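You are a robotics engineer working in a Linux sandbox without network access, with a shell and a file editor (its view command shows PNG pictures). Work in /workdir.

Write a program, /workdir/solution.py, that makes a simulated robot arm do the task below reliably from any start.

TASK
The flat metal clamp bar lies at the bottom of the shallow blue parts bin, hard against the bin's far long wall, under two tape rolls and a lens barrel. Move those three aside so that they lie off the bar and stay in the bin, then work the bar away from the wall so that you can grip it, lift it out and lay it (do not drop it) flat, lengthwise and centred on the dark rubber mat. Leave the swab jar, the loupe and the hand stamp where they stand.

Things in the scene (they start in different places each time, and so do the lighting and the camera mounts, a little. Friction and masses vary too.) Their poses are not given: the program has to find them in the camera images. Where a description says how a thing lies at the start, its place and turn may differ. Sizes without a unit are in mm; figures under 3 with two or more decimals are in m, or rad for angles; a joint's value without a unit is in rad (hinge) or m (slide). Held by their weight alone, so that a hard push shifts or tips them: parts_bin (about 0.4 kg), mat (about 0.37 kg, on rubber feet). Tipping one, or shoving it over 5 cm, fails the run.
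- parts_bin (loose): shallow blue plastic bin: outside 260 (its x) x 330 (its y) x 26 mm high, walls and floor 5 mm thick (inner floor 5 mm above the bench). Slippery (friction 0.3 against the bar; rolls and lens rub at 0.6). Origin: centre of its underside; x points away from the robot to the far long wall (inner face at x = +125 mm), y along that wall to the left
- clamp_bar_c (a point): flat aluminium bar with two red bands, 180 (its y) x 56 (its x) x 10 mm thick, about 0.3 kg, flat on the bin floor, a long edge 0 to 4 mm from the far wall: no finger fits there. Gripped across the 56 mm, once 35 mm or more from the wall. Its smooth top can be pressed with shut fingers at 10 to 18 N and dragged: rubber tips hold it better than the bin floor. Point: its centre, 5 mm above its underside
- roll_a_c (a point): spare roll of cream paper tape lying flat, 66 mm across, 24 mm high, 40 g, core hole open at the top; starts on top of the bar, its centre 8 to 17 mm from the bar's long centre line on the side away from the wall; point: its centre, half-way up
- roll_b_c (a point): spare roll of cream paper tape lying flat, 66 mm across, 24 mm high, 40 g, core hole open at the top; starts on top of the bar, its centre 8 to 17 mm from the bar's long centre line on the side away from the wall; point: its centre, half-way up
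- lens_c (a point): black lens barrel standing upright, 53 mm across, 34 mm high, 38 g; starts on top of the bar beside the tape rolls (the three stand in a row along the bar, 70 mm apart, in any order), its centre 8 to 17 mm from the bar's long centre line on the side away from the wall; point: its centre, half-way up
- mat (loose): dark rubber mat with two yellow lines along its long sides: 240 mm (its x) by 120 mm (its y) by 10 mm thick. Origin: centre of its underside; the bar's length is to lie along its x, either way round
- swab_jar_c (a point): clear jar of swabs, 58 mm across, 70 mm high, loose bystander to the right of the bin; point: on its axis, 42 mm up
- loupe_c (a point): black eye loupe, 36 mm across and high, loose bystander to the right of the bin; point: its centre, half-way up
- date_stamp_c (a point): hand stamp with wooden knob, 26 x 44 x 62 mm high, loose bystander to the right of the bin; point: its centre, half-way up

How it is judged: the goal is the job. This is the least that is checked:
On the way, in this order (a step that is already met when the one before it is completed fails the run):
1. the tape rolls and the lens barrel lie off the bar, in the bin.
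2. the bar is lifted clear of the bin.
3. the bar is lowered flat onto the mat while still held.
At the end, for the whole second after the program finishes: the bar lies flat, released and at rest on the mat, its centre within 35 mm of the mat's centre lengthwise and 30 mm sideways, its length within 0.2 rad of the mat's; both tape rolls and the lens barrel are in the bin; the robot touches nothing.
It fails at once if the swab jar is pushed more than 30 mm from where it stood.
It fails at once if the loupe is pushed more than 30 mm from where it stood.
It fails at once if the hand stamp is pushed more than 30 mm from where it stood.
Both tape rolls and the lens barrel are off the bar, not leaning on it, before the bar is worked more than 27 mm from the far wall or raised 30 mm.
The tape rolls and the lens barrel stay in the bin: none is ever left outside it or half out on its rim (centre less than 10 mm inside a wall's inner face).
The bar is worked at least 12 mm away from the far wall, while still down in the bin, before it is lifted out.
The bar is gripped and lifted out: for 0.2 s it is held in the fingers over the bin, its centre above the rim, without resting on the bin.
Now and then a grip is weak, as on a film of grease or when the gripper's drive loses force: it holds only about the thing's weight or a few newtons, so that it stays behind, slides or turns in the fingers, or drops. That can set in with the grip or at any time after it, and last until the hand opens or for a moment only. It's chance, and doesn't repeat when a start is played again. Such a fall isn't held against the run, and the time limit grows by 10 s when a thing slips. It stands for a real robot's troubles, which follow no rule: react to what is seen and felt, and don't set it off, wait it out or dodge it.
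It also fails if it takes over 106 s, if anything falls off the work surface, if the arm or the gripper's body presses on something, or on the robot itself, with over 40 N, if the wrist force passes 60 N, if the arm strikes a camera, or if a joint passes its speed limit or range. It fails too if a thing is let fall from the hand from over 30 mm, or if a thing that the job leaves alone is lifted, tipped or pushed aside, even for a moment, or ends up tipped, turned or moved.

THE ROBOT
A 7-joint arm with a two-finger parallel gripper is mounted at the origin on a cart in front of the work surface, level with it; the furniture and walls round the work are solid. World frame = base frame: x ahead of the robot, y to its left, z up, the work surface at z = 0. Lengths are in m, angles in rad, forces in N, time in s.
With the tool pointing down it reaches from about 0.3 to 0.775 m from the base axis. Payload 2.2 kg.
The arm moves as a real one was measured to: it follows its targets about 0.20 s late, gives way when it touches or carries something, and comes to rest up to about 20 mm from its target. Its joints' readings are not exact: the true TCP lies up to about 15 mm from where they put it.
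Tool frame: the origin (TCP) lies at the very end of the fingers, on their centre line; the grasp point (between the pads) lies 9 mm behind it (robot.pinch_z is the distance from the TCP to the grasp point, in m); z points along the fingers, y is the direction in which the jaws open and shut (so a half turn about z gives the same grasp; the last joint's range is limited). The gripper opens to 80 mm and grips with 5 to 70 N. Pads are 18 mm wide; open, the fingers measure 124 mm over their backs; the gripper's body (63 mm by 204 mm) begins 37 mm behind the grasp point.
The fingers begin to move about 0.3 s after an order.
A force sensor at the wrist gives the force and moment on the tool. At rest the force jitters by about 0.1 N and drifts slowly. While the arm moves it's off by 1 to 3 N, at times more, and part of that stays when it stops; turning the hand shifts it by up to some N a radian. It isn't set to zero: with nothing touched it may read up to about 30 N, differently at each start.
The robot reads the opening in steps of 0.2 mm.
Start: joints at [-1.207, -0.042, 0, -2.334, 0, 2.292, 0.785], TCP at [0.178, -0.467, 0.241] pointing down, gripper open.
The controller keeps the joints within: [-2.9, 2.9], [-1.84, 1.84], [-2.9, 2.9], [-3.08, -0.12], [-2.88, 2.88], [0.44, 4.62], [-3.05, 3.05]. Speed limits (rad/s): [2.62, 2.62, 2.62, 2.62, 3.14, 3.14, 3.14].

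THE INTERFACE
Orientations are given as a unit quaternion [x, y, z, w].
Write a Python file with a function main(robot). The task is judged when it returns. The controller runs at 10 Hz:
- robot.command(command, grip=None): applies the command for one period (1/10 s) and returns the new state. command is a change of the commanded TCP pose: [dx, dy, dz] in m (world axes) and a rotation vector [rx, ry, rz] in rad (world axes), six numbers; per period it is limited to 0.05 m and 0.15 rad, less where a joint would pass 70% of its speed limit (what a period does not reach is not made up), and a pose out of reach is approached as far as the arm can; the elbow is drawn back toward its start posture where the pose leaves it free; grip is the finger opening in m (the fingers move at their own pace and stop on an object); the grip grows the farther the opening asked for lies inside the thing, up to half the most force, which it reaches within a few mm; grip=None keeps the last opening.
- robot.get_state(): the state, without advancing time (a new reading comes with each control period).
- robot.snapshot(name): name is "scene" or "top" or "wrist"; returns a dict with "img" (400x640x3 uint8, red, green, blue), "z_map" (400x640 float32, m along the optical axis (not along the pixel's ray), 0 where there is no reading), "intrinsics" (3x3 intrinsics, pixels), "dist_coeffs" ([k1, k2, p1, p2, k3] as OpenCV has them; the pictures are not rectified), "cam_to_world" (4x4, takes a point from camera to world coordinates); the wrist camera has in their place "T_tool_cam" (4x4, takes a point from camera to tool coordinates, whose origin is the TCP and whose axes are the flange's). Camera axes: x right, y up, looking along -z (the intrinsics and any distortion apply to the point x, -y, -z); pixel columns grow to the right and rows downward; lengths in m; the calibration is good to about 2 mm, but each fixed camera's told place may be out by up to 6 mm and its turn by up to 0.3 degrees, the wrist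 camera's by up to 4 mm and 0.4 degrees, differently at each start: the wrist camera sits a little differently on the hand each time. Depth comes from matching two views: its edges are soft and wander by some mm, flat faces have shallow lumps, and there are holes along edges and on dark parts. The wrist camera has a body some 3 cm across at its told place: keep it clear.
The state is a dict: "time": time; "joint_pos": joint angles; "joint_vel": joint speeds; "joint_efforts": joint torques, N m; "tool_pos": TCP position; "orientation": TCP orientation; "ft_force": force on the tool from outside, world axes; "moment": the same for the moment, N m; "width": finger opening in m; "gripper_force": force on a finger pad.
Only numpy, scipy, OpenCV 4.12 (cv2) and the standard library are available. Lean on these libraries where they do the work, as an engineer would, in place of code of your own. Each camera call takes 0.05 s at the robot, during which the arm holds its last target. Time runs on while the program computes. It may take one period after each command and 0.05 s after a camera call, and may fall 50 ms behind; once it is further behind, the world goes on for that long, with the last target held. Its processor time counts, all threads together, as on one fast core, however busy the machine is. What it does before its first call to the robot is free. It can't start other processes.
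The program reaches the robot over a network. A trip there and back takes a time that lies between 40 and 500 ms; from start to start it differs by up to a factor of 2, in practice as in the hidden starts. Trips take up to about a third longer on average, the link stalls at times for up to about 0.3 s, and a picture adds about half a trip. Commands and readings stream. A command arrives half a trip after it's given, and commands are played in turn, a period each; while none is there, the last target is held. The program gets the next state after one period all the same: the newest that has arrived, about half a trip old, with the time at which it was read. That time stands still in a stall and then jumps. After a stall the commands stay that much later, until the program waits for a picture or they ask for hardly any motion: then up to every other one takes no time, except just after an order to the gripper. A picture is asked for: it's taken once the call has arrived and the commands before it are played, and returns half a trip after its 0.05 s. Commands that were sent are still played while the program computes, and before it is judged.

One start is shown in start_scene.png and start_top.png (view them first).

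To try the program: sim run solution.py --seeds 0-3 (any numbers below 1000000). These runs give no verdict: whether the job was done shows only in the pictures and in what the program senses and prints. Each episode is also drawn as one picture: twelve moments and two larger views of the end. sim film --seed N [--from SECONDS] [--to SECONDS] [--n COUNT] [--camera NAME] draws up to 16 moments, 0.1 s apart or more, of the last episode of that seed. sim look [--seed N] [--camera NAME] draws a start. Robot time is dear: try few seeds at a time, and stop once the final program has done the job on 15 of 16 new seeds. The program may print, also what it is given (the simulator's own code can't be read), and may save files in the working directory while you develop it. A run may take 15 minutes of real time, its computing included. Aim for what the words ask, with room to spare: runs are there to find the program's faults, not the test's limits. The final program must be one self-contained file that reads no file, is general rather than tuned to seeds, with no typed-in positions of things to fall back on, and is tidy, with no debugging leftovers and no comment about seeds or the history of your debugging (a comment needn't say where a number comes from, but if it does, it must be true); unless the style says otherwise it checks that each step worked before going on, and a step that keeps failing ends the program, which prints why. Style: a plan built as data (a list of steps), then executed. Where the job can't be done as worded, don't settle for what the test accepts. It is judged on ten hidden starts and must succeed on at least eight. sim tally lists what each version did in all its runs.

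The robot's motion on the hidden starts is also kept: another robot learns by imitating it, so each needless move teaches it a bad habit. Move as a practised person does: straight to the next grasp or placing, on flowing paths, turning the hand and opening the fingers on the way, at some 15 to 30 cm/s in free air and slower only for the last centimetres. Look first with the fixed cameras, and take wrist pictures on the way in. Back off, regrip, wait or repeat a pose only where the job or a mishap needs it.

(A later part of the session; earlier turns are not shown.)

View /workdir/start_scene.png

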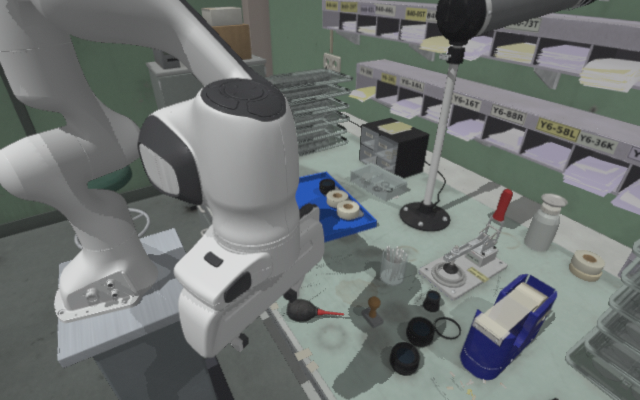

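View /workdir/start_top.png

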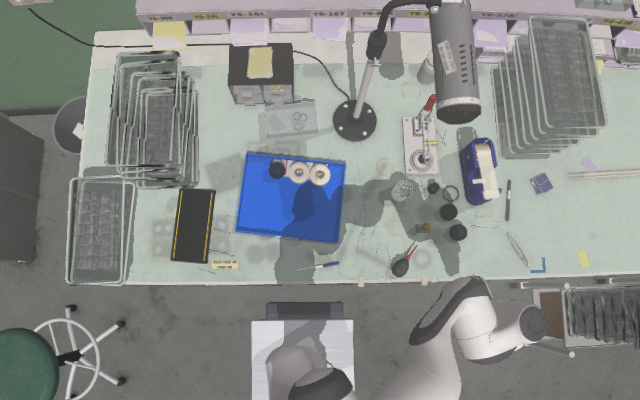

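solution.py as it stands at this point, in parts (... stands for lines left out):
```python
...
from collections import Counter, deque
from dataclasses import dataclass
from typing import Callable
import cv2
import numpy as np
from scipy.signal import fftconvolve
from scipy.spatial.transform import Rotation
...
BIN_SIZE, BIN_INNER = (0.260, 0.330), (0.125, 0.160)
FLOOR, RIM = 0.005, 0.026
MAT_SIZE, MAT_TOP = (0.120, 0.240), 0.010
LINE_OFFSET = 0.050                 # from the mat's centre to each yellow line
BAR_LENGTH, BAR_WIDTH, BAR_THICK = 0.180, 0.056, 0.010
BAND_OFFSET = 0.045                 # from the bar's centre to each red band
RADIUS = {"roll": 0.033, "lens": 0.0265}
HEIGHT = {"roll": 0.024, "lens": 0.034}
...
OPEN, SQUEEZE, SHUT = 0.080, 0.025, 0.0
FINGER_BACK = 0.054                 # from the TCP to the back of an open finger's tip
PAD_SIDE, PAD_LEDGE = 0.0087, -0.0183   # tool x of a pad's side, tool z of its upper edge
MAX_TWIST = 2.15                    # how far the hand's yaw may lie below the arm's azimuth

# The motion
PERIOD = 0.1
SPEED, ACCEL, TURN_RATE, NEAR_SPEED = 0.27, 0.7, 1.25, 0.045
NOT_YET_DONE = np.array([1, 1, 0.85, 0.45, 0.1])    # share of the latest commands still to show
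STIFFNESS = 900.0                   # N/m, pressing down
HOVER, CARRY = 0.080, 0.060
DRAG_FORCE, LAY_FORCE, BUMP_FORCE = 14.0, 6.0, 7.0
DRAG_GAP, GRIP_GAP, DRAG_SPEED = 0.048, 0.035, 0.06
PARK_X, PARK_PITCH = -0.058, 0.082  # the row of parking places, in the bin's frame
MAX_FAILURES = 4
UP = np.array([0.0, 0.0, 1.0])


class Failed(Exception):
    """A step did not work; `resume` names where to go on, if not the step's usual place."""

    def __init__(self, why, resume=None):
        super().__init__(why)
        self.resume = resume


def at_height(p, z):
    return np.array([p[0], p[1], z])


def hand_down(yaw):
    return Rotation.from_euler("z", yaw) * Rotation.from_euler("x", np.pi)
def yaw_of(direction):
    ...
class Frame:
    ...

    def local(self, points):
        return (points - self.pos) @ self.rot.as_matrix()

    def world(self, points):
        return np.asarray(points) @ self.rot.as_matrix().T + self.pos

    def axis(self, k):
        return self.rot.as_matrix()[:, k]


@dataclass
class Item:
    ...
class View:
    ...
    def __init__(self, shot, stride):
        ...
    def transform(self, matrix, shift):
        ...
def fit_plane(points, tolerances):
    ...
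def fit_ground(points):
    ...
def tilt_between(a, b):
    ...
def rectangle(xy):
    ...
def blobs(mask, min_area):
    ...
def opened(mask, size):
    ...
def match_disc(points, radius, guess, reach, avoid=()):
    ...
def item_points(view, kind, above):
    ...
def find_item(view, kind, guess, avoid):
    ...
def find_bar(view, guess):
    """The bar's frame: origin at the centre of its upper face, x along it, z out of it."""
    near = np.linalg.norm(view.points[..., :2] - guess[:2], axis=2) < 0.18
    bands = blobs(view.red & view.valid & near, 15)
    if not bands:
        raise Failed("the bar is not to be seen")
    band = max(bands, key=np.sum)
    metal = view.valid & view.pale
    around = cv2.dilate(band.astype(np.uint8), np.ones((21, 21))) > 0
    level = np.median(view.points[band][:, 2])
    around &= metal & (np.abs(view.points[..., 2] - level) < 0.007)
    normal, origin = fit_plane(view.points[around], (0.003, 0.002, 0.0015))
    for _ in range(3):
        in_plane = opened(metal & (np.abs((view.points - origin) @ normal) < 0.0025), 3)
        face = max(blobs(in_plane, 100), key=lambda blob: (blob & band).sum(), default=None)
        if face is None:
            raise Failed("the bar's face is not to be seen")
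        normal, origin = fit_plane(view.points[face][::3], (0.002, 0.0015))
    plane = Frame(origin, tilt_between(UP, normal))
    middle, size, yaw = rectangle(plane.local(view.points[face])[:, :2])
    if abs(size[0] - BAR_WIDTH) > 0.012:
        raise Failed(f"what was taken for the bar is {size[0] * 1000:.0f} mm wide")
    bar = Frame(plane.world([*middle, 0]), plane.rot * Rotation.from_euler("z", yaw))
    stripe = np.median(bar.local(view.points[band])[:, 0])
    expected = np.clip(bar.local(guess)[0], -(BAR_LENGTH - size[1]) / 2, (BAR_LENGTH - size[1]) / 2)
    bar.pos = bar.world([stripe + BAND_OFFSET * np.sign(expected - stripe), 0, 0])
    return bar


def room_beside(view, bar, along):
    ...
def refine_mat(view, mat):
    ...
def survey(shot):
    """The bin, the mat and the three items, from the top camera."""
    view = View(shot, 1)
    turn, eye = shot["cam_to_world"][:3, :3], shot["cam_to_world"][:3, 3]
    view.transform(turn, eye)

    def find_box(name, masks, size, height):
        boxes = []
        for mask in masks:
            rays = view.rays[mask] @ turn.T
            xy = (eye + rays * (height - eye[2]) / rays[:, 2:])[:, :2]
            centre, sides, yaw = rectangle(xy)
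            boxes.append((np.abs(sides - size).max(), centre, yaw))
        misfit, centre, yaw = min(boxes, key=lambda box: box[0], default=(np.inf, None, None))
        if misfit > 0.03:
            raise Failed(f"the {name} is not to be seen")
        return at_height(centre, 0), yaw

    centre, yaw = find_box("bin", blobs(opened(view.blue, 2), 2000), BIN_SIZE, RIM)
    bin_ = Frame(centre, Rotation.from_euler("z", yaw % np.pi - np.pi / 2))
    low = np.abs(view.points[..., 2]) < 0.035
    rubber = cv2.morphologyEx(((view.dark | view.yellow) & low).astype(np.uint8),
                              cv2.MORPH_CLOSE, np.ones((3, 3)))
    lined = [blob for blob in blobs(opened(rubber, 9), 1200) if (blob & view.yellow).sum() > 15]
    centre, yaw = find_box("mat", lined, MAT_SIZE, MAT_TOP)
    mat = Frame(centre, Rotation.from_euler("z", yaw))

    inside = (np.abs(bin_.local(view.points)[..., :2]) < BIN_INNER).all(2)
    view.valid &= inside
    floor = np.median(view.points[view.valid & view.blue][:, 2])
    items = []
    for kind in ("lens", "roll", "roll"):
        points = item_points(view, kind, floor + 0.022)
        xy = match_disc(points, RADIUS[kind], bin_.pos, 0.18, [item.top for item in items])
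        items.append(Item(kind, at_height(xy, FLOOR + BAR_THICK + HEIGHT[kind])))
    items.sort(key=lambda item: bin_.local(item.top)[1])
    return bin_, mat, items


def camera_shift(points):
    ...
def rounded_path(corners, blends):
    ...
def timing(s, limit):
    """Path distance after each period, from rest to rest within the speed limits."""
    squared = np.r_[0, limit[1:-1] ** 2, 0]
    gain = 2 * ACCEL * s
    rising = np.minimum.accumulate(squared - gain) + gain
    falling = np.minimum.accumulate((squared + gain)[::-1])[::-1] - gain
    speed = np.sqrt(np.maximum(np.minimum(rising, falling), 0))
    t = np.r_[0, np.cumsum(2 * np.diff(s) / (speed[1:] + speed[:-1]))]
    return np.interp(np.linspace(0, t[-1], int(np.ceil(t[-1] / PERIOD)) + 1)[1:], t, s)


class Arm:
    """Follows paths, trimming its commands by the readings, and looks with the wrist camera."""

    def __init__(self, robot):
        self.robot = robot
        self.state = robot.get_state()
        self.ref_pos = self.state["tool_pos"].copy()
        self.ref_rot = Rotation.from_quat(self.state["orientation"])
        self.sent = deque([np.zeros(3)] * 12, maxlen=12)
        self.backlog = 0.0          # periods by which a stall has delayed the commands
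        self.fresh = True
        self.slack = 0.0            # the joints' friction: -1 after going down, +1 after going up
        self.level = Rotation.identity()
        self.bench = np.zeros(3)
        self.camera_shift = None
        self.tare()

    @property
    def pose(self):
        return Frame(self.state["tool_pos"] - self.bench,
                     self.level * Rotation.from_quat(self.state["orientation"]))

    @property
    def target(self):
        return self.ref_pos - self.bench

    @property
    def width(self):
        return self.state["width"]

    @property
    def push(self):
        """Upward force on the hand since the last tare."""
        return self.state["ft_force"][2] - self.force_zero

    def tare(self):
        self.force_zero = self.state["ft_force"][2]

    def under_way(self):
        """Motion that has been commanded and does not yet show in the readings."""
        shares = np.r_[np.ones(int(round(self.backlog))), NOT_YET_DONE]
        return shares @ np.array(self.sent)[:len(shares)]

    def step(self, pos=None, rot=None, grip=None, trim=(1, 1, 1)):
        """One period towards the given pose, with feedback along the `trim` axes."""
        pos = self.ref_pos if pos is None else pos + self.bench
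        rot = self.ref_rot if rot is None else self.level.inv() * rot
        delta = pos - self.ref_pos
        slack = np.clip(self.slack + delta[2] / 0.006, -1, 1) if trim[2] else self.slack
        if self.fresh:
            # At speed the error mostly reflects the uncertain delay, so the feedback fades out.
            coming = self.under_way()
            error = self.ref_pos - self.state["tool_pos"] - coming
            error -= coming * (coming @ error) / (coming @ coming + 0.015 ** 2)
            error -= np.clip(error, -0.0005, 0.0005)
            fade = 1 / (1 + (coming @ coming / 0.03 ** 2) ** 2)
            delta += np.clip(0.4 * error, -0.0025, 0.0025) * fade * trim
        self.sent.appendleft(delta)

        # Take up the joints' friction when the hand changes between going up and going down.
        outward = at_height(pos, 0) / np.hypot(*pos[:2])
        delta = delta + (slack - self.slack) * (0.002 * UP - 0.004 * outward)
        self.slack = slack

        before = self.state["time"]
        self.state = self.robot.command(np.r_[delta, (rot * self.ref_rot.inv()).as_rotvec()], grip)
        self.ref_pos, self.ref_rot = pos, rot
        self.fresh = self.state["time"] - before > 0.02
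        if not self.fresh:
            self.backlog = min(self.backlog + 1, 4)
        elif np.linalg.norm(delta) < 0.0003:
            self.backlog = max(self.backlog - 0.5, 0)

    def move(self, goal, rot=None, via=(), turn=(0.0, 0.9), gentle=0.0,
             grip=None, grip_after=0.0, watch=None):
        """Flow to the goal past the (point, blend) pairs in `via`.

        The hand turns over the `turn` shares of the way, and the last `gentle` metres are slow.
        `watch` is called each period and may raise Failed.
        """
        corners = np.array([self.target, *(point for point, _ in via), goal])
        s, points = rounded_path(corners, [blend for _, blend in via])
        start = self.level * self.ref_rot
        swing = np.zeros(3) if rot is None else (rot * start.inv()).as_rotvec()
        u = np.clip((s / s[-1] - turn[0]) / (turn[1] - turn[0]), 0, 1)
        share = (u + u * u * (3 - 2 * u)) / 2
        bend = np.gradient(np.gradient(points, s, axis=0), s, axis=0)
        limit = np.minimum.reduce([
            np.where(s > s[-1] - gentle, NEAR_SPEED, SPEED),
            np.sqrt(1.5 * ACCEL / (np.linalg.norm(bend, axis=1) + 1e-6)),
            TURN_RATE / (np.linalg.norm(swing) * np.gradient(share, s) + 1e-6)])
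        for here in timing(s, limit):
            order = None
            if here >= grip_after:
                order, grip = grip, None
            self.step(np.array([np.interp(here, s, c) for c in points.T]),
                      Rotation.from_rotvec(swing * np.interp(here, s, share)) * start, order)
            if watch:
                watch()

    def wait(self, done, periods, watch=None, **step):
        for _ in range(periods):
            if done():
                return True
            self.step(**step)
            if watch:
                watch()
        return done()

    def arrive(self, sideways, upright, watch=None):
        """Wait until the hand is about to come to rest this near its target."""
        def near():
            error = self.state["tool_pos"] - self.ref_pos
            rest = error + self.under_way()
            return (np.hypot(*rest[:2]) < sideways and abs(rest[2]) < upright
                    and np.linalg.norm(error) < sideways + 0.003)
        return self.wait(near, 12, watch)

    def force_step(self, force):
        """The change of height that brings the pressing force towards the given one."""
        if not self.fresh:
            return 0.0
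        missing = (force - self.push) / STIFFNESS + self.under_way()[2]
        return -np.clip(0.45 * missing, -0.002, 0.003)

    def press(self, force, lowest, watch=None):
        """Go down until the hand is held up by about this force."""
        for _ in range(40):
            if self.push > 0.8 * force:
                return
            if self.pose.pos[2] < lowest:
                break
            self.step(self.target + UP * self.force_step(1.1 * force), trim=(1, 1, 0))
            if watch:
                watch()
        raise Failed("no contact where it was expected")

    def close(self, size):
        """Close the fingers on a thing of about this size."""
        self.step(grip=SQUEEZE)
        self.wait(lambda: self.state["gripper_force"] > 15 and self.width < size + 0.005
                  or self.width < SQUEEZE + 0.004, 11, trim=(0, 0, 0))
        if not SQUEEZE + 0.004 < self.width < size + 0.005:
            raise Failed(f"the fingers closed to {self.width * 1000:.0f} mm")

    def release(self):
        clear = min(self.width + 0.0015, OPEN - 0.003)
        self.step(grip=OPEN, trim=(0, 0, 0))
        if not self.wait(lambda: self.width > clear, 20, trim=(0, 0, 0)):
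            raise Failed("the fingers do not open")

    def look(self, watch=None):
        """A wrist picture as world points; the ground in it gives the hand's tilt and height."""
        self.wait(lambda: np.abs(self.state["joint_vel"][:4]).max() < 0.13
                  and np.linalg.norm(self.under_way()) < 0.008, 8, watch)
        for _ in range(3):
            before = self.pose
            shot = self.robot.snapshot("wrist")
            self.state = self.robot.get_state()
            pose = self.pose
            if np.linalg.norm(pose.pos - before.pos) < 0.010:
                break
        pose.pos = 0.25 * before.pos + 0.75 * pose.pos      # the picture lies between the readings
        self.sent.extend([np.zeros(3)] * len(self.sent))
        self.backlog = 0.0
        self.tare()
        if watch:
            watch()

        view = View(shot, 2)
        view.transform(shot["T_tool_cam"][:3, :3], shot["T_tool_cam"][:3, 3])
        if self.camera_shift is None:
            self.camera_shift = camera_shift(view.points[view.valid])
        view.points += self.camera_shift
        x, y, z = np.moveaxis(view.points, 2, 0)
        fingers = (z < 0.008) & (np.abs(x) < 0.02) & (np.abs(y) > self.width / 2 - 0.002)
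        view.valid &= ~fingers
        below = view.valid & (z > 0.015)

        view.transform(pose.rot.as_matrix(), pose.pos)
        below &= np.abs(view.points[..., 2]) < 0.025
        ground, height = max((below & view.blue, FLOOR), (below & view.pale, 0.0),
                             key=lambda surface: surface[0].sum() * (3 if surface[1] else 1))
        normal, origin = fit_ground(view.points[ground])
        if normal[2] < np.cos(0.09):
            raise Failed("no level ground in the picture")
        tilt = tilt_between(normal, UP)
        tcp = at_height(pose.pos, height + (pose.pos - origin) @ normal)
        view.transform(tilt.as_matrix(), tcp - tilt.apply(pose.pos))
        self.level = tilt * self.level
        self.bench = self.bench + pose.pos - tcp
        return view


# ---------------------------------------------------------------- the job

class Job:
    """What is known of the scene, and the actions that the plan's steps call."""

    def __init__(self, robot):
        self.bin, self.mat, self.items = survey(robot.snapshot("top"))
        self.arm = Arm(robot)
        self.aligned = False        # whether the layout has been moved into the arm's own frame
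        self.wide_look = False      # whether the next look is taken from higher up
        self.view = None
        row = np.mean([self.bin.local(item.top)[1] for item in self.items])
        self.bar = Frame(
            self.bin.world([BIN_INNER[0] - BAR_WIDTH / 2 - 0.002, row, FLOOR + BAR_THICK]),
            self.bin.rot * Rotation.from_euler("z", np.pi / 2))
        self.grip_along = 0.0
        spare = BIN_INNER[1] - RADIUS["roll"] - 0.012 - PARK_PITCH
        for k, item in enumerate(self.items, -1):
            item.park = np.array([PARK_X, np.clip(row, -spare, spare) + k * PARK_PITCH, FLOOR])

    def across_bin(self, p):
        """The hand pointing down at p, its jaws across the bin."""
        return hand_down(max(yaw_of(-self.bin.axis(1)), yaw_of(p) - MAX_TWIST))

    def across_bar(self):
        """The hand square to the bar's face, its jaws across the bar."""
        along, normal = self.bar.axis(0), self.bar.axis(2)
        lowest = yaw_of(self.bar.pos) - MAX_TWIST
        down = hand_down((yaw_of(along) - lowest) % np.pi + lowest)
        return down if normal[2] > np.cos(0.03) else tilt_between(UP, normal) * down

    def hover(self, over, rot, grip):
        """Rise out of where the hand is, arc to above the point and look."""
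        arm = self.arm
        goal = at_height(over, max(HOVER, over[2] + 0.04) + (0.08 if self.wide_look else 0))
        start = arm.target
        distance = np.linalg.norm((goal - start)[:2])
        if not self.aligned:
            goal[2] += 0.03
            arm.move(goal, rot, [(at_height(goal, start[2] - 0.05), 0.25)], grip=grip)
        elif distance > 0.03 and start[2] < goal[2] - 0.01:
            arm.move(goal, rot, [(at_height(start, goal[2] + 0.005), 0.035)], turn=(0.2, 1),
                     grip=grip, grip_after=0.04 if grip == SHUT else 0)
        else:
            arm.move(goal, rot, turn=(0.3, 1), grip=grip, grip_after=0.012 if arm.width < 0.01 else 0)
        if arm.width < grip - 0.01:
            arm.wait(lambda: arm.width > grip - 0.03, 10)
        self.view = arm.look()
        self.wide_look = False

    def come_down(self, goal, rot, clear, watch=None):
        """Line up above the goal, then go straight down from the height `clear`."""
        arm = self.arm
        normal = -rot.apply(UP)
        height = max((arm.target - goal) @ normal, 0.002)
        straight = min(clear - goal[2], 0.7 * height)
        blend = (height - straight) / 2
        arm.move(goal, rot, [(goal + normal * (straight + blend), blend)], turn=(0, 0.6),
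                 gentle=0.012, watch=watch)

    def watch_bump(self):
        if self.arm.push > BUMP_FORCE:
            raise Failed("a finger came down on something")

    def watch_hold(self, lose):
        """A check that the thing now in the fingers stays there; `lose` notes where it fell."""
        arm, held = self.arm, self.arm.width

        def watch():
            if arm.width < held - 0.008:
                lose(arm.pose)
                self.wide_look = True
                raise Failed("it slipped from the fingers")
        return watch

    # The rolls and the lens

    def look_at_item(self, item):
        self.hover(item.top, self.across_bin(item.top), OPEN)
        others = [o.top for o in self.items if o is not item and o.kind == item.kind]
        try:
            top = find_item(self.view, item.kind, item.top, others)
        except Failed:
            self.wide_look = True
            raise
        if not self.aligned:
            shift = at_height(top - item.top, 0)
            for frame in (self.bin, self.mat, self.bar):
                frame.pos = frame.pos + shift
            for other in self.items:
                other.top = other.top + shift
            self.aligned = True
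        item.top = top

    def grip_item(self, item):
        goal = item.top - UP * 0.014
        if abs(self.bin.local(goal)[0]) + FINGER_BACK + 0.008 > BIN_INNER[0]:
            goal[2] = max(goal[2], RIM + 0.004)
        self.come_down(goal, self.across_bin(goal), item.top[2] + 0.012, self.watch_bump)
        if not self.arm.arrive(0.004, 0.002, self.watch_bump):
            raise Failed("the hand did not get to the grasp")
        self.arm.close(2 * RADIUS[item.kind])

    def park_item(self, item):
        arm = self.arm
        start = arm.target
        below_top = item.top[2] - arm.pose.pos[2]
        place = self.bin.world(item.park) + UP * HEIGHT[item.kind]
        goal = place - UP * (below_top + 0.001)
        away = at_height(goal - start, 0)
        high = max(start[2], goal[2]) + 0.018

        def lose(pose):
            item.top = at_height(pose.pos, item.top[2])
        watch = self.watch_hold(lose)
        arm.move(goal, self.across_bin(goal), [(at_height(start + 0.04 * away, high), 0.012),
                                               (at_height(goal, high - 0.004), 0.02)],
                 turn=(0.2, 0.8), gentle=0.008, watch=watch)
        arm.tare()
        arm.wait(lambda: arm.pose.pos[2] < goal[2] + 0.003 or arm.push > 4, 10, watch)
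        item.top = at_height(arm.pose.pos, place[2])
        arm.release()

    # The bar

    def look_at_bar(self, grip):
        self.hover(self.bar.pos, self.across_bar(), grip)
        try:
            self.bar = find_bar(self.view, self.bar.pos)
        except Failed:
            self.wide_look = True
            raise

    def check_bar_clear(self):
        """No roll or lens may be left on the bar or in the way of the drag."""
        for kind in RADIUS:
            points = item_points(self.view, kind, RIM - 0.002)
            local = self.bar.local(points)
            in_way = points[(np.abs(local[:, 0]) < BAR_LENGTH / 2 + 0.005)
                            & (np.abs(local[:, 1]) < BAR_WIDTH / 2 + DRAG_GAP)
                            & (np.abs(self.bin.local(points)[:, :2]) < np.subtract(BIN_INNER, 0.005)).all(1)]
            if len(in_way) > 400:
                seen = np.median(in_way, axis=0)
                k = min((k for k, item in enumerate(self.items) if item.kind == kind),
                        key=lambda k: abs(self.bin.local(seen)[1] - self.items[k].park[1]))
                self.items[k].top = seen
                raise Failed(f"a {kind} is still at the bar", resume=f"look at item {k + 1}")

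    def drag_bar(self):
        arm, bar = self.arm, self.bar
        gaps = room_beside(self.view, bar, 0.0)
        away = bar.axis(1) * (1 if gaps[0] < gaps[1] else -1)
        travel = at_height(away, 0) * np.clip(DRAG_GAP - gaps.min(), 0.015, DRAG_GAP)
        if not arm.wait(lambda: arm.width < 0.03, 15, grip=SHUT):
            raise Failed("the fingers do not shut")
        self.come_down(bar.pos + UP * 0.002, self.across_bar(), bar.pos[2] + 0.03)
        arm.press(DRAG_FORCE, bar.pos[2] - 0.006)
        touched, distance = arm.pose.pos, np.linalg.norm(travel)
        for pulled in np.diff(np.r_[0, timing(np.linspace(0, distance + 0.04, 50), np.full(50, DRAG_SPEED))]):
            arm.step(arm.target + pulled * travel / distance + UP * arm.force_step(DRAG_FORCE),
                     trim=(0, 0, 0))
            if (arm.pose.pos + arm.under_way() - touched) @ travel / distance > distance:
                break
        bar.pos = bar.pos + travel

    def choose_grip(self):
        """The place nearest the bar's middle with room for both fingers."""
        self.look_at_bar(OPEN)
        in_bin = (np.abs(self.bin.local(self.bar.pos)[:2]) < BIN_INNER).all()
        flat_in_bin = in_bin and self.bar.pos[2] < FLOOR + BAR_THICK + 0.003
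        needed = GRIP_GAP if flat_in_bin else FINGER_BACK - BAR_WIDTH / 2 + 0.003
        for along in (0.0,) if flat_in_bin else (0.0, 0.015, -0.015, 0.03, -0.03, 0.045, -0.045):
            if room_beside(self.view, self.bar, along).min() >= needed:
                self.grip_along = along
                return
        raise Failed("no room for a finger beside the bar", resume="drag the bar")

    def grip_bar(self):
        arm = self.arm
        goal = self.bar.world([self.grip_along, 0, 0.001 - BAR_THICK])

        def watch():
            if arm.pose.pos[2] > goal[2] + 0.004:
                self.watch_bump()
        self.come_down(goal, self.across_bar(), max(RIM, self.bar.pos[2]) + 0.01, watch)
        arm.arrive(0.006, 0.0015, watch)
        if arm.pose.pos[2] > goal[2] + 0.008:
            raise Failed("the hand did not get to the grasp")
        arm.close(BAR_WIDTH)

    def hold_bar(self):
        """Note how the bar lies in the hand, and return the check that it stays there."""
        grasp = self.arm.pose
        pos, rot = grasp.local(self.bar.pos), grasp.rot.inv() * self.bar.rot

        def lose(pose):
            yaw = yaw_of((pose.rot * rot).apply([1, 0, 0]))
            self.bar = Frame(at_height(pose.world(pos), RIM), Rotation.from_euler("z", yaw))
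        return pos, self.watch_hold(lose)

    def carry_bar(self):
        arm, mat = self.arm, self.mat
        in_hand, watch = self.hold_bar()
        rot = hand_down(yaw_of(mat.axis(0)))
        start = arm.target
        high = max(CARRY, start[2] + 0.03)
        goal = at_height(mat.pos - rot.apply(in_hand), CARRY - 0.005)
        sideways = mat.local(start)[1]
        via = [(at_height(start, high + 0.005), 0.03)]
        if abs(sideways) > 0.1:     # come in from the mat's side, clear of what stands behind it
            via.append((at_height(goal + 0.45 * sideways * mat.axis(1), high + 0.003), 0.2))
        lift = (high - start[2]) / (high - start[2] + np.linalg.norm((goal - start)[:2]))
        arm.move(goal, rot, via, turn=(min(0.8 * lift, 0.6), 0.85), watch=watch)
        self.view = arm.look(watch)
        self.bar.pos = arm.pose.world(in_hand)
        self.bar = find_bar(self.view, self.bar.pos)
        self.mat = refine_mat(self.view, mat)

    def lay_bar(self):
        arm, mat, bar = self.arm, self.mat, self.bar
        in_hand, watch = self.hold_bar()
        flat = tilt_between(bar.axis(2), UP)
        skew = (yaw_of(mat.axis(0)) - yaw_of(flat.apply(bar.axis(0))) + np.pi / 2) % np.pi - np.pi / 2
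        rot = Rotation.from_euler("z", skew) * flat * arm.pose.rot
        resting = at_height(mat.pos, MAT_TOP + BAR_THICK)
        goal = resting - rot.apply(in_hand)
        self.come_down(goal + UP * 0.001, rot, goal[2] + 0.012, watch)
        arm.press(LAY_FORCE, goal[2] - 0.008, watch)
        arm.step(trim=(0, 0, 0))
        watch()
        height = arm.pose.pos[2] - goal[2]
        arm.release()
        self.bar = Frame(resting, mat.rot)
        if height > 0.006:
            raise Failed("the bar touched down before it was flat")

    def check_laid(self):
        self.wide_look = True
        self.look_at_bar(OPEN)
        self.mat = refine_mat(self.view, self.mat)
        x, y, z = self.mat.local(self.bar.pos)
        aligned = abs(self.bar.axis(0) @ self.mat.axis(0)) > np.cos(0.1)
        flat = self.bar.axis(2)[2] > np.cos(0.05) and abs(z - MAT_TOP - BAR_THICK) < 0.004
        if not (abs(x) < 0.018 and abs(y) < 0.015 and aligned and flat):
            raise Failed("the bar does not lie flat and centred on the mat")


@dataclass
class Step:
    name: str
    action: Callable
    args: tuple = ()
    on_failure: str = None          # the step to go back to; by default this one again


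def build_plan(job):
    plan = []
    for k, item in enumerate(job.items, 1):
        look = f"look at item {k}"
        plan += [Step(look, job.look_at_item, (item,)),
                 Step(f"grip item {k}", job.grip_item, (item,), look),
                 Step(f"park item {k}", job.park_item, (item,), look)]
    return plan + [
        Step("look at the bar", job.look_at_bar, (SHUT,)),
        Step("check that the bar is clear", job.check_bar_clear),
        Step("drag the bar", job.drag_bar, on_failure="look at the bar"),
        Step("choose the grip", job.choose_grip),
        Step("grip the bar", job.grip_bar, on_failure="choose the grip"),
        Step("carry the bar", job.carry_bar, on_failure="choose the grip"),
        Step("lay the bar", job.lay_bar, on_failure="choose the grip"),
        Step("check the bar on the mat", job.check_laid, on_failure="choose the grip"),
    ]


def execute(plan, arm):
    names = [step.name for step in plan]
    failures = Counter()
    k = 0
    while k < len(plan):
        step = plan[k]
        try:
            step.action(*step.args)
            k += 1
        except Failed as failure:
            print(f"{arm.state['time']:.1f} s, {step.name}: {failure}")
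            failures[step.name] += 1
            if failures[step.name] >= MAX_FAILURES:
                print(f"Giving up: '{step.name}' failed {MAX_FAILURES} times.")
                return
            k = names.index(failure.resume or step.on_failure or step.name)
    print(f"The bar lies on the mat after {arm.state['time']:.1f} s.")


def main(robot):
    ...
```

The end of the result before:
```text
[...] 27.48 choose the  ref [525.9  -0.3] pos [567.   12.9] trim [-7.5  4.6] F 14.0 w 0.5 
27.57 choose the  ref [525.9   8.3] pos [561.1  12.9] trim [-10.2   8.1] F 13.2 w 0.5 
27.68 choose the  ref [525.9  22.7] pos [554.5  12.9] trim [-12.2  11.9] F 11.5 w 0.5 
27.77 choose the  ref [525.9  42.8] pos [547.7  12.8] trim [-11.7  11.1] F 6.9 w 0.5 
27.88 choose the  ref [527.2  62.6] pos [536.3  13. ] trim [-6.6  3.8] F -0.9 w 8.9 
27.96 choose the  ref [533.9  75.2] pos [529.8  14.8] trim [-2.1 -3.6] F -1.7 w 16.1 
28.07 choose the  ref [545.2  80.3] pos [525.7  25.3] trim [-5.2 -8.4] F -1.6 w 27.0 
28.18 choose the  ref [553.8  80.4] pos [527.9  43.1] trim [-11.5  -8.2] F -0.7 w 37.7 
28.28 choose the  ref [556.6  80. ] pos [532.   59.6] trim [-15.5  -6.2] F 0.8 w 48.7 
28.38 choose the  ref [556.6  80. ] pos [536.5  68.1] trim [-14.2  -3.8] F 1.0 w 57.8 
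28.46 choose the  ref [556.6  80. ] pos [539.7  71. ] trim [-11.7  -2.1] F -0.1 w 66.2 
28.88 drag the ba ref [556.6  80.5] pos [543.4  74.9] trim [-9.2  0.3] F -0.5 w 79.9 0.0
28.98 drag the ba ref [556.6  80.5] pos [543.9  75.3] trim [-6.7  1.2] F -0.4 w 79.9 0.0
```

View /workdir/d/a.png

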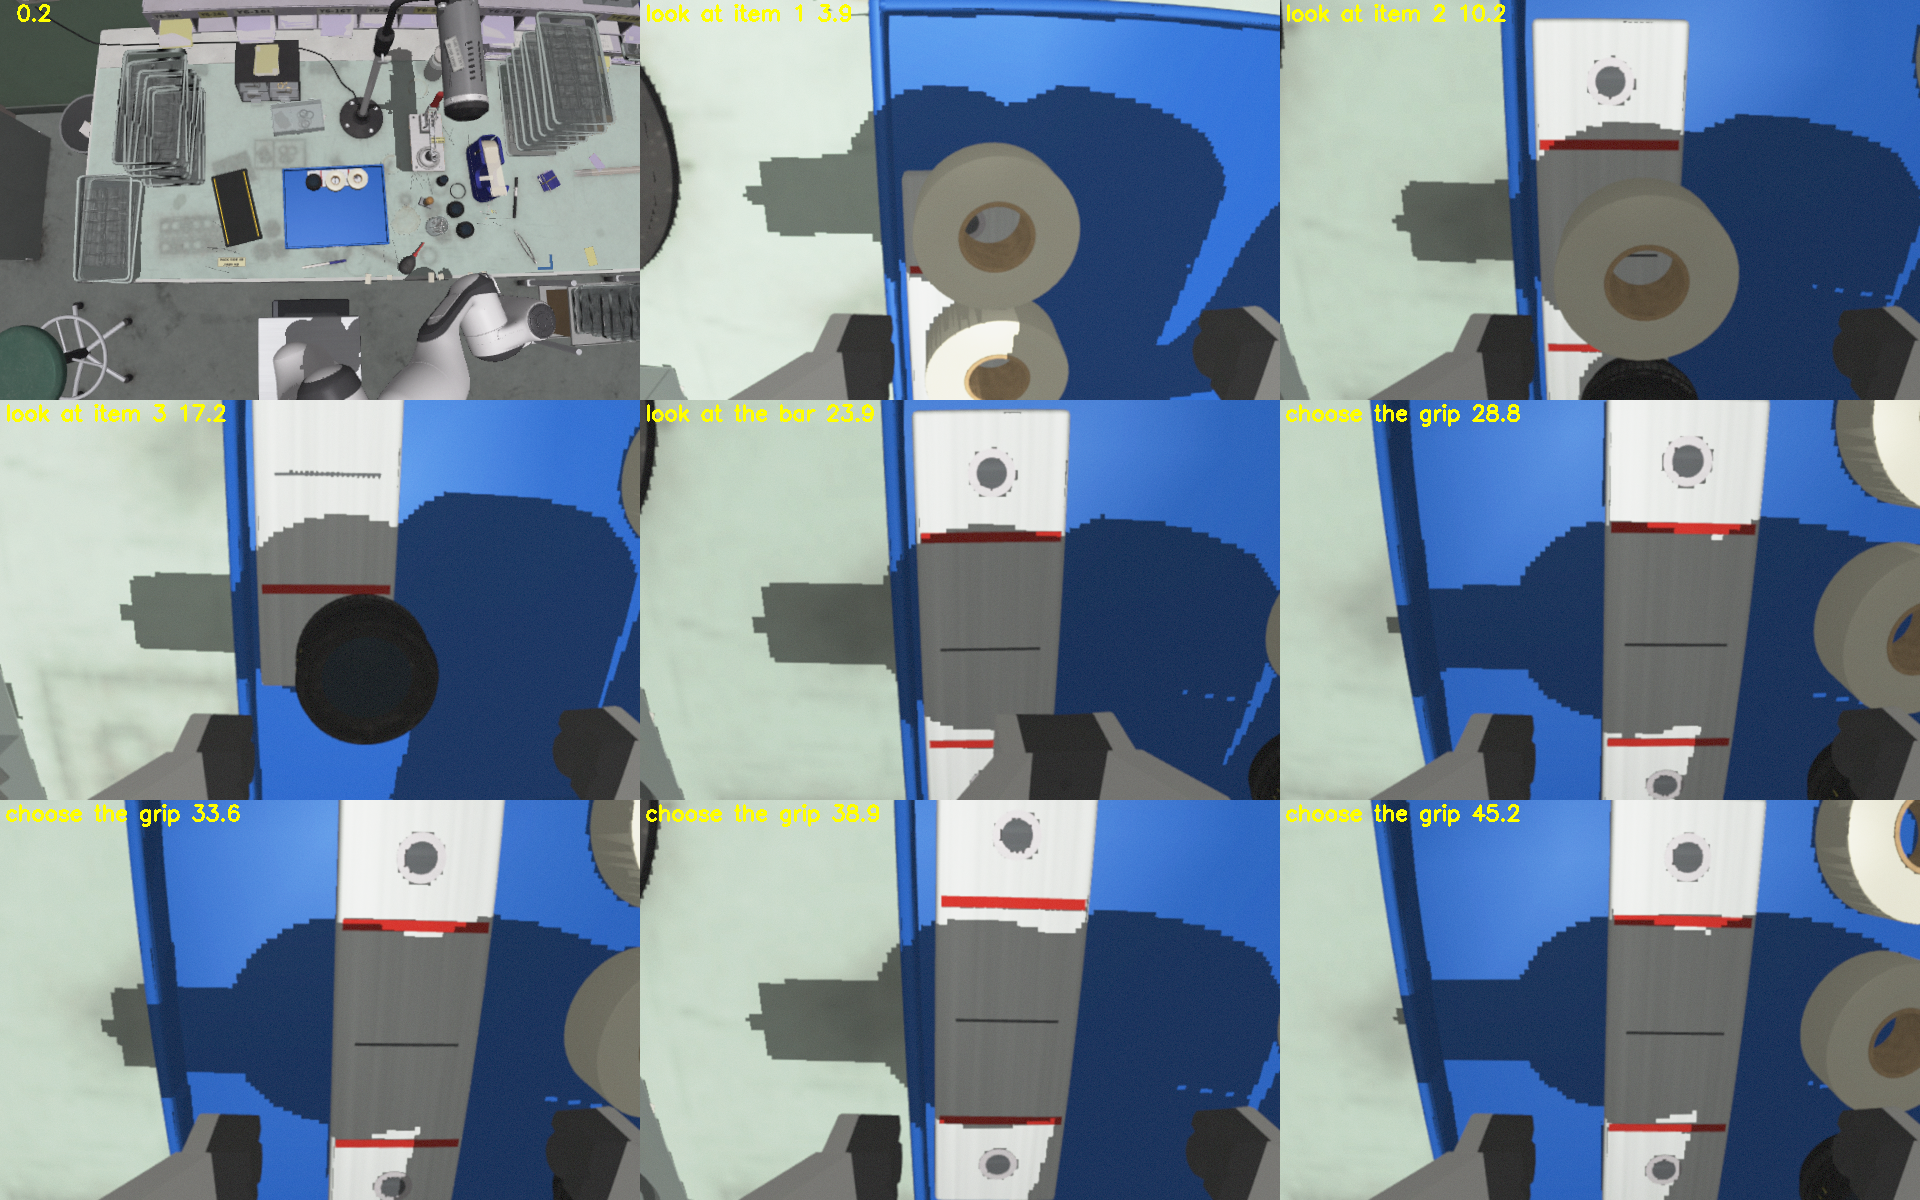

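```bash
cd /workdir; cat > ed.py <<'E'
s=open('solution.py').read()
def rep(a,b):
    global s
    assert s.count(a)==1,a
    s=s.replace(a,b)
def between(a,b,new):
    global s
    i=s.index(a);j=s.index(b,i);s=s[:i]+new+s[j:]
def save(): open('solution.py','w').write(s)
E
python - <<'E'
exec(open('ed.py').read())
rep("blobs(opened(view.blue, 2), 2000)","blobs(view.blue, 2000)")
rep("DRAG_FORCE, LAY_FORCE, BUMP_FORCE = 14.0, 6.0, 7.0","DRAG_FORCE, LAY_FORCE, BUMP_FORCE, FIRM_GRIP = 13.0, 6.0, 7.0, 15.0")
rep("DRAG_GAP, GRIP_GAP, DRAG_SPEED = 0.048, 0.035, 0.06","""DRAG_GAP, GRIP_GAP = 0.048, 0.035   # between bar and wall: aimed at, and the least for a grip
DRAG_SPEED, DRAG_GIVE = 0.07, 0.010 # the arm gives way by about this much when it drags
FINGER_ROOM = 0.030                 # needed beside the bar for an open finger""")
rep("PARK_X, PARK_PITCH = -0.058,","PARK_X, PARK_PITCH = -0.060,")
rep('''def at_height(p, z):''','''class Slipped(Failed):
    """The thing is no longer in the fingers."""


def at_height(p, z):''')
# bar direction from the band
rep('''    stripe = np.median(bar.local(view.points[band])[:, 0])
    expected = np.clip(bar.local(guess)[0], -(BAR_LENGTH - size[1]) / 2, (BAR_LENGTH - size[1]) / 2)
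    bar.pos = bar.world([stripe + BAND_OFFSET * np.sign(expected - stripe), 0, 0])
''','''    stripe = np.median(bar.local(view.points[band])[:, 0])
    unseen = max(BAR_LENGTH - length, 0) / 2
    expected = np.clip(bar.local(guess)[0], -unseen, unseen)
    bar.pos = bar.world([stripe + BAND_OFFSET * np.sign(expected - stripe), 0, 0])
''')
between("    middle, size, yaw = rectangle(plane","    bar = Frame(plane.world",'''    middle, (width, length), yaw = rectangle(plane.local(view.points[face])[:, :2])
    if abs(np.cos(rectangle(plane.local(view.points[band])[:, :2])[2] - yaw)) > 0.7:
        width, length, yaw = length, width, yaw + np.pi / 2     # the band runs across the bar
    if abs(width - BAR_WIDTH) > 0.012:
        raise Failed(f"what was taken for the bar is {width * 1000:.0f} mm wide")
''')
between("        fingers = (z < 0.008)","        below = view.valid",'''        fingers = (z < 0.008) & (np.abs(x) < 0.018) & view.valid
        view.valid &= cv2.dilate(fingers.astype(np.uint8), np.ones((5, 5))) == 0
''')
rep("x, y, z = np.moveaxis(view.points, 2, 0)\n        fingers","x, z = view.points[..., 0], view.points[..., 2]\n        fingers")
# controller
between("        self.ref_pos = self.state[","        self.level = Rotation",'''        self.ref_pos = self.state["tool_pos"].copy()
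        self.ref_rot = Rotation.from_quat(self.state["orientation"])
        self.commanded = Frame(self.ref_pos, self.ref_rot)
        self.sent = deque([np.zeros(3)] * 12, maxlen=12)
        self.backlog = 0.0          # periods by which a stall has delayed the commands
        self.fresh = True           # whether the latest reading is a new one
        self.slack = 0.0            # the joints' friction: -1 after going down, +1 after going up
        self.trim = np.zeros(3)     # what the feedback has added to the commands
''')
between("    def step(self","    def move(self",'''    def step(self, pos=None, rot=None, grip=None, servo=ALL_AXES):
        """One period towards the given pose, with position feedback along the `servo` axes."""
        pos = self.ref_pos if pos is None else pos + self.bench
        rot = self.ref_rot if rot is None else self.level.inv() * rot
        delta = pos - self.ref_pos
        nudge = np.zeros(3)
        if self.fresh:
            # At speed the error mostly reflects the uncertain delay, so the feedback fades out.
            coming = self.under_way()
            fade = 1 / (1 + (coming @ coming / 0.03 ** 2) ** 2)
            error = self.ref_pos - self.state["tool_pos"] - coming
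            error -= coming * (coming @ error) / (coming @ coming + 0.015 ** 2)
            error -= np.clip(error, -0.0005, 0.0005)
            nudge = (fade * np.clip(0.4 * error, -0.0025, 0.0025) - 0.3 * (1 - fade) * self.trim) * servo
        self.trim += nudge
        self.sent.appendleft(delta + nudge)

        # Make up for the joints' friction, which reverses between going up and down, and for droop.
        if servo[2]:
            self.slack = np.clip(self.slack + delta[2] / 0.008, -1, 1)
        outward = at_height(pos, 0) / np.hypot(*pos[:2])
        friction = (0.0015 - 0.0035 * self.slack) * outward + 0.001 * self.slack * UP
        droop = Rotation.from_rotvec(0.008 * outward - 0.020 * np.cross(UP, outward))
        last, self.commanded = self.commanded, Frame(pos + self.trim + friction, droop * rot)

        before = self.state["time"]
        self.state = self.robot.command(np.r_[self.commanded.pos - last.pos,
                                              (self.commanded.rot * last.rot.inv()).as_rotvec()], grip)
        self.ref_pos, self.ref_rot = pos, rot
        self.fresh = self.state["time"] - before > 0.02
        if not self.fresh:
            self.backlog = min(self.backlog + 1, 4)
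        elif np.linalg.norm(self.sent[0]) < 0.0003:
            self.backlog = max(self.backlog - 0.5, 0)

''')
s=s.replace("trim=(0, 0, 0)","servo=NO_AXES").replace("trim=(1, 1, 0)","servo=LEVEL_AXES")
rep("UP = np.array([0.0, 0.0, 1.0])","UP = np.array([0.0, 0.0, 1.0])\nALL_AXES, LEVEL_AXES, NO_AXES = (1, 1, 1), (1, 1, 0), (0, 0, 0)")
rep("< 0.008, 8, watch)","< 0.008, 8, watch, servo=NO_AXES)")
between("    def close(self","    def release",'''    def close(self, size):
        """Close the fingers on a thing of about this size; grip afresh if the grip feels weak."""
        def firm():
            return self.state["gripper_force"] > FIRM_GRIP and self.width < size + 0.005

        for attempt in range(2):
            if attempt:
                print(f"{self.state['time']:.1f} s: the grip feels weak, gripping again")
                self.release()
            self.step(grip=SQUEEZE)
            self.wait(lambda: firm() or self.width < SQUEEZE + 0.004, 13, servo=NO_AXES)
            if not SQUEEZE + 0.004 < self.width < size + 0.005:
                raise Failed(f"the fingers closed to {self.width * 1000:.0f} mm")
            if firm():
                return
        raise Failed("the grip stays weak")

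''')
rep('raise Failed("it slipped from the fingers")','raise Slipped("it slipped from the fingers")')
rep('''        goal = item.top - UP * 0.014
        if abs(self.bin.local(goal)[0]) + FINGER_BACK + 0.008 > BIN_INNER[0]:
            goal[2] = max(goal[2], RIM + 0.004)
''','''        over_wall = abs(self.bin.local(item.top)[0]) + FINGER_BACK + 0.008 > BIN_INNER[0]
        lowest = (RIM if over_wall else FLOOR + BAR_THICK) + 0.004
        goal = at_height(item.top, max(item.top[2] - 0.015, lowest))
''')
rep("goal = place - UP * (below_top + 0.001)","goal = place - UP * (below_top + 0.002)")
rep("goal[2] + 0.003 or arm.push > 4","goal[2] + 0.0045 or arm.push > 4")
rep('''    def look_at_item(self, item):''','''    def needs_parking(self, item):
        x, y, _ = self.bin.local(item.top) - item.park
        return x > 0.012 or abs(y) > 0.012

    def look_at_item(self, item):''')
rep('''            self.bar = find_bar(self.view, self.bar.pos)
        except Failed:
            self.wide_look = True
''','''            self.bar = find_bar(self.view, self.bar.pos)
        except Failed:
            red = self.view.points[self.view.red & self.view.valid]
            red = red[np.linalg.norm(red - self.bar.pos, axis=1) < 0.2]
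            guess = np.median(red, axis=0) if len(red) > 15 else (self.bin.pos + self.mat.pos) / 2
            self.bar = Frame(at_height(guess, RIM), self.bar.rot)
            self.wide_look = True
''')
between("    def drag_bar(self):","    def grip_bar",'''    def drag_bar(self):
        """Press on the bar's middle and pull it sideways, towards the side that has more room."""
        arm, bar = self.arm, self.bar
        gaps = room_beside(self.view, bar, 0.0)
        away = at_height(bar.axis(1), 0) * (1 if gaps[0] < gaps[1] else -1)
        distance = max(min(DRAG_GAP, gaps.mean()) - gaps.min(), 0.008)
        if arm.width > 0.03 and not arm.wait(lambda: arm.width < 0.03, 15, grip=SHUT):
            raise Failed("the fingers do not shut")
        self.come_down(bar.pos + UP * 0.002, self.across_bar(), bar.pos[2] + 0.03)
        arm.press(DRAG_FORCE, bar.pos[2] - 0.006)
        pulls = timing(np.linspace(0, distance + DRAG_GIVE, 50), np.full(50, DRAG_SPEED))
        for pull in np.diff(pulls, prepend=0):
            arm.step(arm.target + pull * away + UP * arm.force_step(DRAG_FORCE), servo=NO_AXES)
        arm.step(servo=NO_AXES)
        bar.pos = bar.pos + distance * away

    def choose_grip(self):
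        """The place nearest the bar's middle with room for both fingers."""
        self.look_at_bar(OPEN)
        x, y, z = self.bin.local(self.bar.pos)
        on_floor = abs(x) < BIN_INNER[0] and abs(y) < BIN_INNER[1] and z < FLOOR + BAR_THICK + 0.003
        if on_floor and BIN_INNER[0] - x - BAR_WIDTH / 2 < GRIP_GAP:
            raise Failed("the bar is too near the wall", resume="drag the bar")
        for along in (0.0, 0.015, -0.015, 0.03, -0.03, 0.045, -0.045)[:3 if on_floor else None]:
            if room_beside(self.view, self.bar, along).min() >= FINGER_ROOM:
                self.grip_along = along
                return
        raise Failed("no room for a finger beside the bar", resume="drag the bar")

''')
rep("start[2] + 0.03)","start[2] + 0.045)")
between("        self.view = arm.look(watch)","    def lay_bar",'''        try:
            self.view = arm.look(watch)
            self.mat = refine_mat(self.view, mat)
            self.bar = find_bar(self.view, arm.pose.world(in_hand.pos))
        except Slipped:
            raise
        except Failed as failure:   # the hand must not open up here
            print(f"{failure}; taking the bar to lie in the hand as it was gripped")
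            self.bar = arm.pose.carry(in_hand)

''')
between("        grasp = self.arm.pose","    def carry_bar",'''        grasp = self.arm.pose
        in_hand = Frame(grasp.local(self.bar.pos), grasp.rot.inv() * self.bar.rot)

        def lose(pose):
            bar = pose.carry(in_hand)
            self.bar = Frame(at_height(bar.pos, RIM), Rotation.from_euler("z", yaw_of(bar.axis(0))))
        return in_hand, self.watch_hold(lose)

''')
s=s.replace("rot.apply(in_hand)","rot.apply(in_hand.pos)")
rep("    def axis(self, k):","""    def carry(self, frame):
        return Frame(self.world(frame.pos), self.rot * frame.rot)

    def axis(self, k):""")
rep("by default this one again\n","by default this one again\n    needed: Callable = None         # called with the same arguments; the step is skipped if false\n")
between("        plan += [Step(look","    return plan + [",'''        plan += [Step(name, action, (item,), on_failure=look, needed=job.needs_parking)
                 for name, action in ((look, job.look_at_item),
                                      (f"grip item {k}", job.grip_item),
                                      (f"park item {k}", job.park_item))]
''')
rep("            step.action(*step.args)\n","            if step.needed is None or step.needed(*step.args):\n                step.action(*step.args)\n")
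rep("        item.top = at_height(arm.pose.pos, place[2])\n","        item.top = place\n")
save()
E
cat solution.py dbg.py > dev.py; sim run dev.py --seeds 1,3,4
```

```text
seed 1: ran (34.39 s, 0.11 s of it while the program computed)
  peaks (forces smoothed over 0.04 s; joint_speed as a share of its limit): {'wrist_N': 12.21, 'joint_speed': 0.32}
  printed:
        3.7 look at item 1: err [-1.7, -3.0, -3.3] z 107.8 w 79.9 F 0.0 lens [86.7, -68.2, 48.1] bench 7.9
        5.6 grip item 1: err [2.2, -1.0, 1.5] z 34.6 w 50.6 F 1.3  rerr [-0.1, -0.1, -0.5] q7 2.28
        7.6 park item 1: err [1.6, -0.5, 2.6] z 26.1 w 52.7 F 1.1 
        9.6 look at item 2: err [-5.4, -2.2, -0.5] z 78.7 w 79.9 F 0.0 roll [86.9, 1.7, 39.0] bench 8.7
       11.1 grip item 2: err [2.2, -0.4, 0.4] z 30.4 w 64.3 F -0.3  rerr [0.0, -0.0, 0.6] q7 2.31
       13.1 park item 2: err [2.4, 1.4, 3.8] z 22.2 w 67.6 F -0.0 
       15.1 look at item 3: err [-5.0, -4.7, -0.7] z 79.3 w 79.9 F 0.0 roll [87.6, 74.5, 39.1] bench 8.7
       16.8 grip item 3: err [1.3, -0.4, 0.2] z 30.2 w 64.3 F -0.2  rerr [0.0, 0.2, 0.8] q7 2.42
       19.0 park item 3: err [0.4, -1.4, 2.5] z 20.6 w 73.2 F -0.0 
       21.1 look at the bar: err [-5.5, -2.1, -0.7] z 79.0 w 0.5 F 0.0 bar [96.1, 4.0, 14.7] rot [-0.2, 0.1, -89.4] bench 9.0 room [92.8, 2.3]
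       21.1 check that the bar is clear: err [-5.5, -2.1, -0.7] z 79.0 w 0.5 F 0.0 bar [96.1, 4.0, 14.7] rot [-0.2, 0.1, -89.4] bench 9.0
       23.5 drag the bar: err [41.2, 5.8, 14.0] z 13.1 w 0.5 F 11.5 bar [50.8, 3.5, 14.7] rot [-0.2, 0.1, -89.4] bench 9.0
       24.8 choose the grip: err [-2.4, 0.0, -5.5] z 76.4 w 77.1 F 0.0 bar [59.9, 4.5, 15.0] rot [-0.0, 0.0, -89.7] bench 7.1 room [57.0, 37.7]
       26.7 grip the bar: err [2.0, -0.9, 2.5] z 8.5 w 55.5 F 1.3 bar [59.9, 4.5, 15.0] rot [-0.0, 0.0, -89.7] bench 7.1 rerr [-0.3, -0.2, -0.3] q7 2.28
       29.5 carry the bar: err [-2.7, -7.0, -6.6] z 46.0 w 55.5 F 0.0 bar [-3.2, -15.6, 53.6] rot [-0.2, -0.4, 0.3] bench 9.5 mat [407.9, 348.0] was [406.5, 337.4] lines [50.0]
       31.5 lay the bar: err [0.9, 0.6, 3.1] z 10.9 w 58.2 F 3.8 bar [0.0, 0.0, 20.0] rot [0.0, 0.0, 0.0] bench 9.5 rerr [-0.2, 0.2, -0.5] q7 1.75
       33.0 check the bar on the mat: err [3.1, -2.7, -2.4] z 157.6 w 79.9 F 0.0 bar [0.8, -1.2, 18.4] rot [0.0, -0.0, -0.7] bench 9.4 mat [408.4, 346.5] was [407.9, 348.0] lines [50.0, -49.8]
    The bar lies on the mat after 33.0 s.
    /workdir/d/run_219957695.pkl
seed 3: ran (37.07 s, 0.17 s of it while the program computed)
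  peaks (forces smoothed over 0.04 s; joint_speed as a share of its limit): {'wrist_N': 16.99, 'joint_speed': 0.33}
  printed:
        3.5 look at item 1: err [-1.6, -1.8, -3.0] z 98.8 w 79.9 F 0.0 roll [85.6, -74.3, 39.2] bench 8.3
        5.4 grip item 1: err [1.0, -1.1, -0.0] z 30.0 w 64.5 F 0.5  rerr [-0.0, -0.1, 0.5] q7 2.13
        7.5 park item 1: err [-0.9, 0.6, 1.1] z 18.9 w 69.9 F 0.1 
        9.7 look at item 2: err [-5.4, -0.2, -0.3] z 79.6 w 79.9 F 0.0 roll [83.4, -2.0, 39.1] bench 8.4
       11.4 grip item 2: err [1.7, -0.9, -0.8] z 29.2 w 64.3 F -0.5  rerr [0.1, 0.0, 0.8] q7 2.19
       13.6 park item 2: err [0.2, 1.1, 2.2] z 19.2 w 70.6 F -0.7 
       15.9 look at item 3: err [-5.6, -1.6, -0.5] z 88.8 w 79.9 F 0.0 lens [82.7, 68.6, 48.1] bench 8.1
       17.8 grip item 3: err [1.9, -1.1, -0.1] z 33.0 w 50.6 F 0.1  rerr [0.3, 0.0, 0.7] q7 2.29
       20.0 park item 3: err [-0.3, -1.1, 2.3] z 24.2 w 56.6 F 0.7 
       22.1 look at the bar: err [-5.3, -0.4, -0.7] z 78.9 w 0.5 F 0.0 bar [96.6, -1.1, 14.8] rot [-0.1, 0.1, -89.6] bench 8.5 room [inf, 3.6]
       22.1 check that the bar is clear: err [-5.3, -0.4, -0.7] z 78.9 w 0.5 F 0.0 bar [96.6, -1.1, 14.8] rot [-0.1, 0.1, -89.6] bench 8.5
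       25.2 drag the bar: err [46.6, 1.6, 17.5] z 13.7 w 0.5 F 14.1 bar [52.1, -1.4, 14.8] rot [-0.1, 0.1, -89.6] bench 8.5
       26.7 choose the grip: err [-1.7, 1.1, -3.1] z 76.8 w 79.7 F 0.0 bar [59.2, 2.0, 15.0] rot [-0.0, 0.1, -90.2] bench 8.6 room [58.4, 40.9]
       28.7 grip the bar: err [2.1, -1.9, 0.5] z 6.5 w 55.5 F 0.4 bar [59.2, 2.0, 15.0] rot [-0.0, 0.1, -90.2] bench 8.6 rerr [-0.1, -0.1, 0.1] q7 2.17
       31.7 carry the bar: err [-4.8, -6.3, -5.6] z 49.0 w 55.5 F 0.0 bar [-7.0, -10.2, 56.8] rot [-0.9, -0.4, -1.0] bench 9.0 mat [503.1, 231.3] was [505.2, 222.4] lines [50.0]
       33.9 lay the bar: err [2.0, 0.7, 4.1] z 11.0 w 62.4 F 3.4 bar [0.0, 0.0, 20.0] rot [0.0, 0.0, 0.0] bench 9.0 rerr [0.1, 0.1, -0.5] q7 1.10
       35.6 check the bar on the mat: err [1.7, -2.3, -3.2] z 155.7 w 79.9 F 0.0 bar [-7.2, -2.3, 18.4] rot [-0.1, 0.0, -0.9] bench 10.1 mat [511.6, 232.0] was [503.1, 231.3] lines [50.0, -49.8]
    The bar lies on the mat after 35.6 s.
    /workdir/d/run_219939835.pkl
seed 4: ran (39.43 s, 0.17 s of it while the program computed)
  peaks (forces smoothed over 0.04 s; joint_speed as a share of its limit): {'wrist_N': 16.81, 'joint_speed': 0.36}
  printed:
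        3.6 look at item 1: err [-1.9, -1.8, -3.0] z 107.1 w 79.9 F 0.0 lens [88.7, -81.1, 48.3] bench 8.9
        6.0 grip item 1: err [1.6, -1.0, -2.6] z 30.7 w 50.8 F 0.1  rerr [-0.1, 0.0, -0.0] q7 2.30
        8.5 park item 1: err [-2.8, 1.6, -1.3] z 18.1 w 60.8 F -0.6 
       11.0 look at item 2: err [-5.8, -1.4, -0.6] z 79.4 w 79.9 F 0.0 roll [84.3, -9.1, 39.1] bench 8.9
       12.7 grip item 2: err [1.6, -1.0, -0.4] z 29.6 w 64.5 F 0.5  rerr [-0.1, 0.1, 0.4] q7 2.36
       14.8 park item 2: err [-0.1, 1.1, 0.7] z 18.3 w 66.6 F -0.4 
       17.0 look at item 3: err [-6.0, -3.7, -0.6] z 79.3 w 79.9 F 0.0 roll [89.2, 61.8, 39.1] bench 9.0
       18.8 grip item 3: err [1.7, 0.4, -1.7] z 28.3 w 64.3 F 0.1  rerr [-0.2, 0.1, 0.9] q7 2.46
       20.9 park item 3: err [-0.8, -1.3, 0.4] z 16.5 w 69.7 F -0.5 
       23.1 look at the bar: err [-5.8, -1.0, -0.6] z 79.3 w 0.5 F 0.0 bar [97.7, -9.0, 14.8] rot [0.1, 0.1, 90.9] bench 9.2 room [2.1, 98.7]
       23.1 check that the bar is clear: err [-5.8, -1.0, -0.6] z 79.3 w 0.5 F 0.0 bar [97.7, -9.0, 14.8] rot [0.1, 0.1, 90.9] bench 9.2
       26.2 drag the bar: err [50.2, -8.9, 18.1] z 13.8 w 0.5 F 12.6 bar [51.8, -9.7, 14.8] rot [0.1, 0.1, 90.9] bench 9.2
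       27.8 choose the grip: err [-0.7, 2.2, -3.0] z 77.2 w 79.7 F 0.0 bar [59.5, -7.2, 15.0] rot [-0.0, -0.0, 90.5] bench 9.0 room [40.5, 58.8]
       29.9 grip the bar: err [2.4, -1.1, 0.0] z 6.0 w 55.7 F 0.4 bar [59.5, -7.2, 15.0] rot [-0.0, -0.0, 90.5] bench 9.0 rerr [-0.2, -0.1, -0.1] q7 2.35
       33.2 carry the bar: err [-2.1, -6.2, -4.4] z 50.5 w 55.7 F 0.0 bar [-3.4, -14.8, 59.2] rot [-1.0, -0.7, 0.3] bench 9.1 mat [422.6, 335.9] was [422.7, 324.1] lines [50.0]
       35.8 lay the bar: err [0.9, 0.4, 5.1] z 9.9 w 57.3 F 2.4 bar [0.0, 0.0, 20.0] rot [0.0, 0.0, 0.0] bench 9.1 rerr [-0.1, 0.1, -0.5] q7 1.58
       38.0 check the bar on the mat: err [1.9, -2.3, -3.2] z 156.1 w 79.9 F 0.0 bar [-0.2, -1.3, 18.4] rot [-0.0, -0.0, -0.8] bench 9.8 mat [424.9, 334.4] was [422.6, 335.9] lines [50.0, -49.9]
    The bar lies on the mat after 38.0 s.
    /workdir/d/run_219956508.pkl
seed 1 drawn, picture: /workdir/pics/film_13_1.png
seed 3 drawn, picture: /workdir/pics/film_13_3.png
seed 4 drawn, picture: /workdir/pics/film_13_4.png
3 run
```

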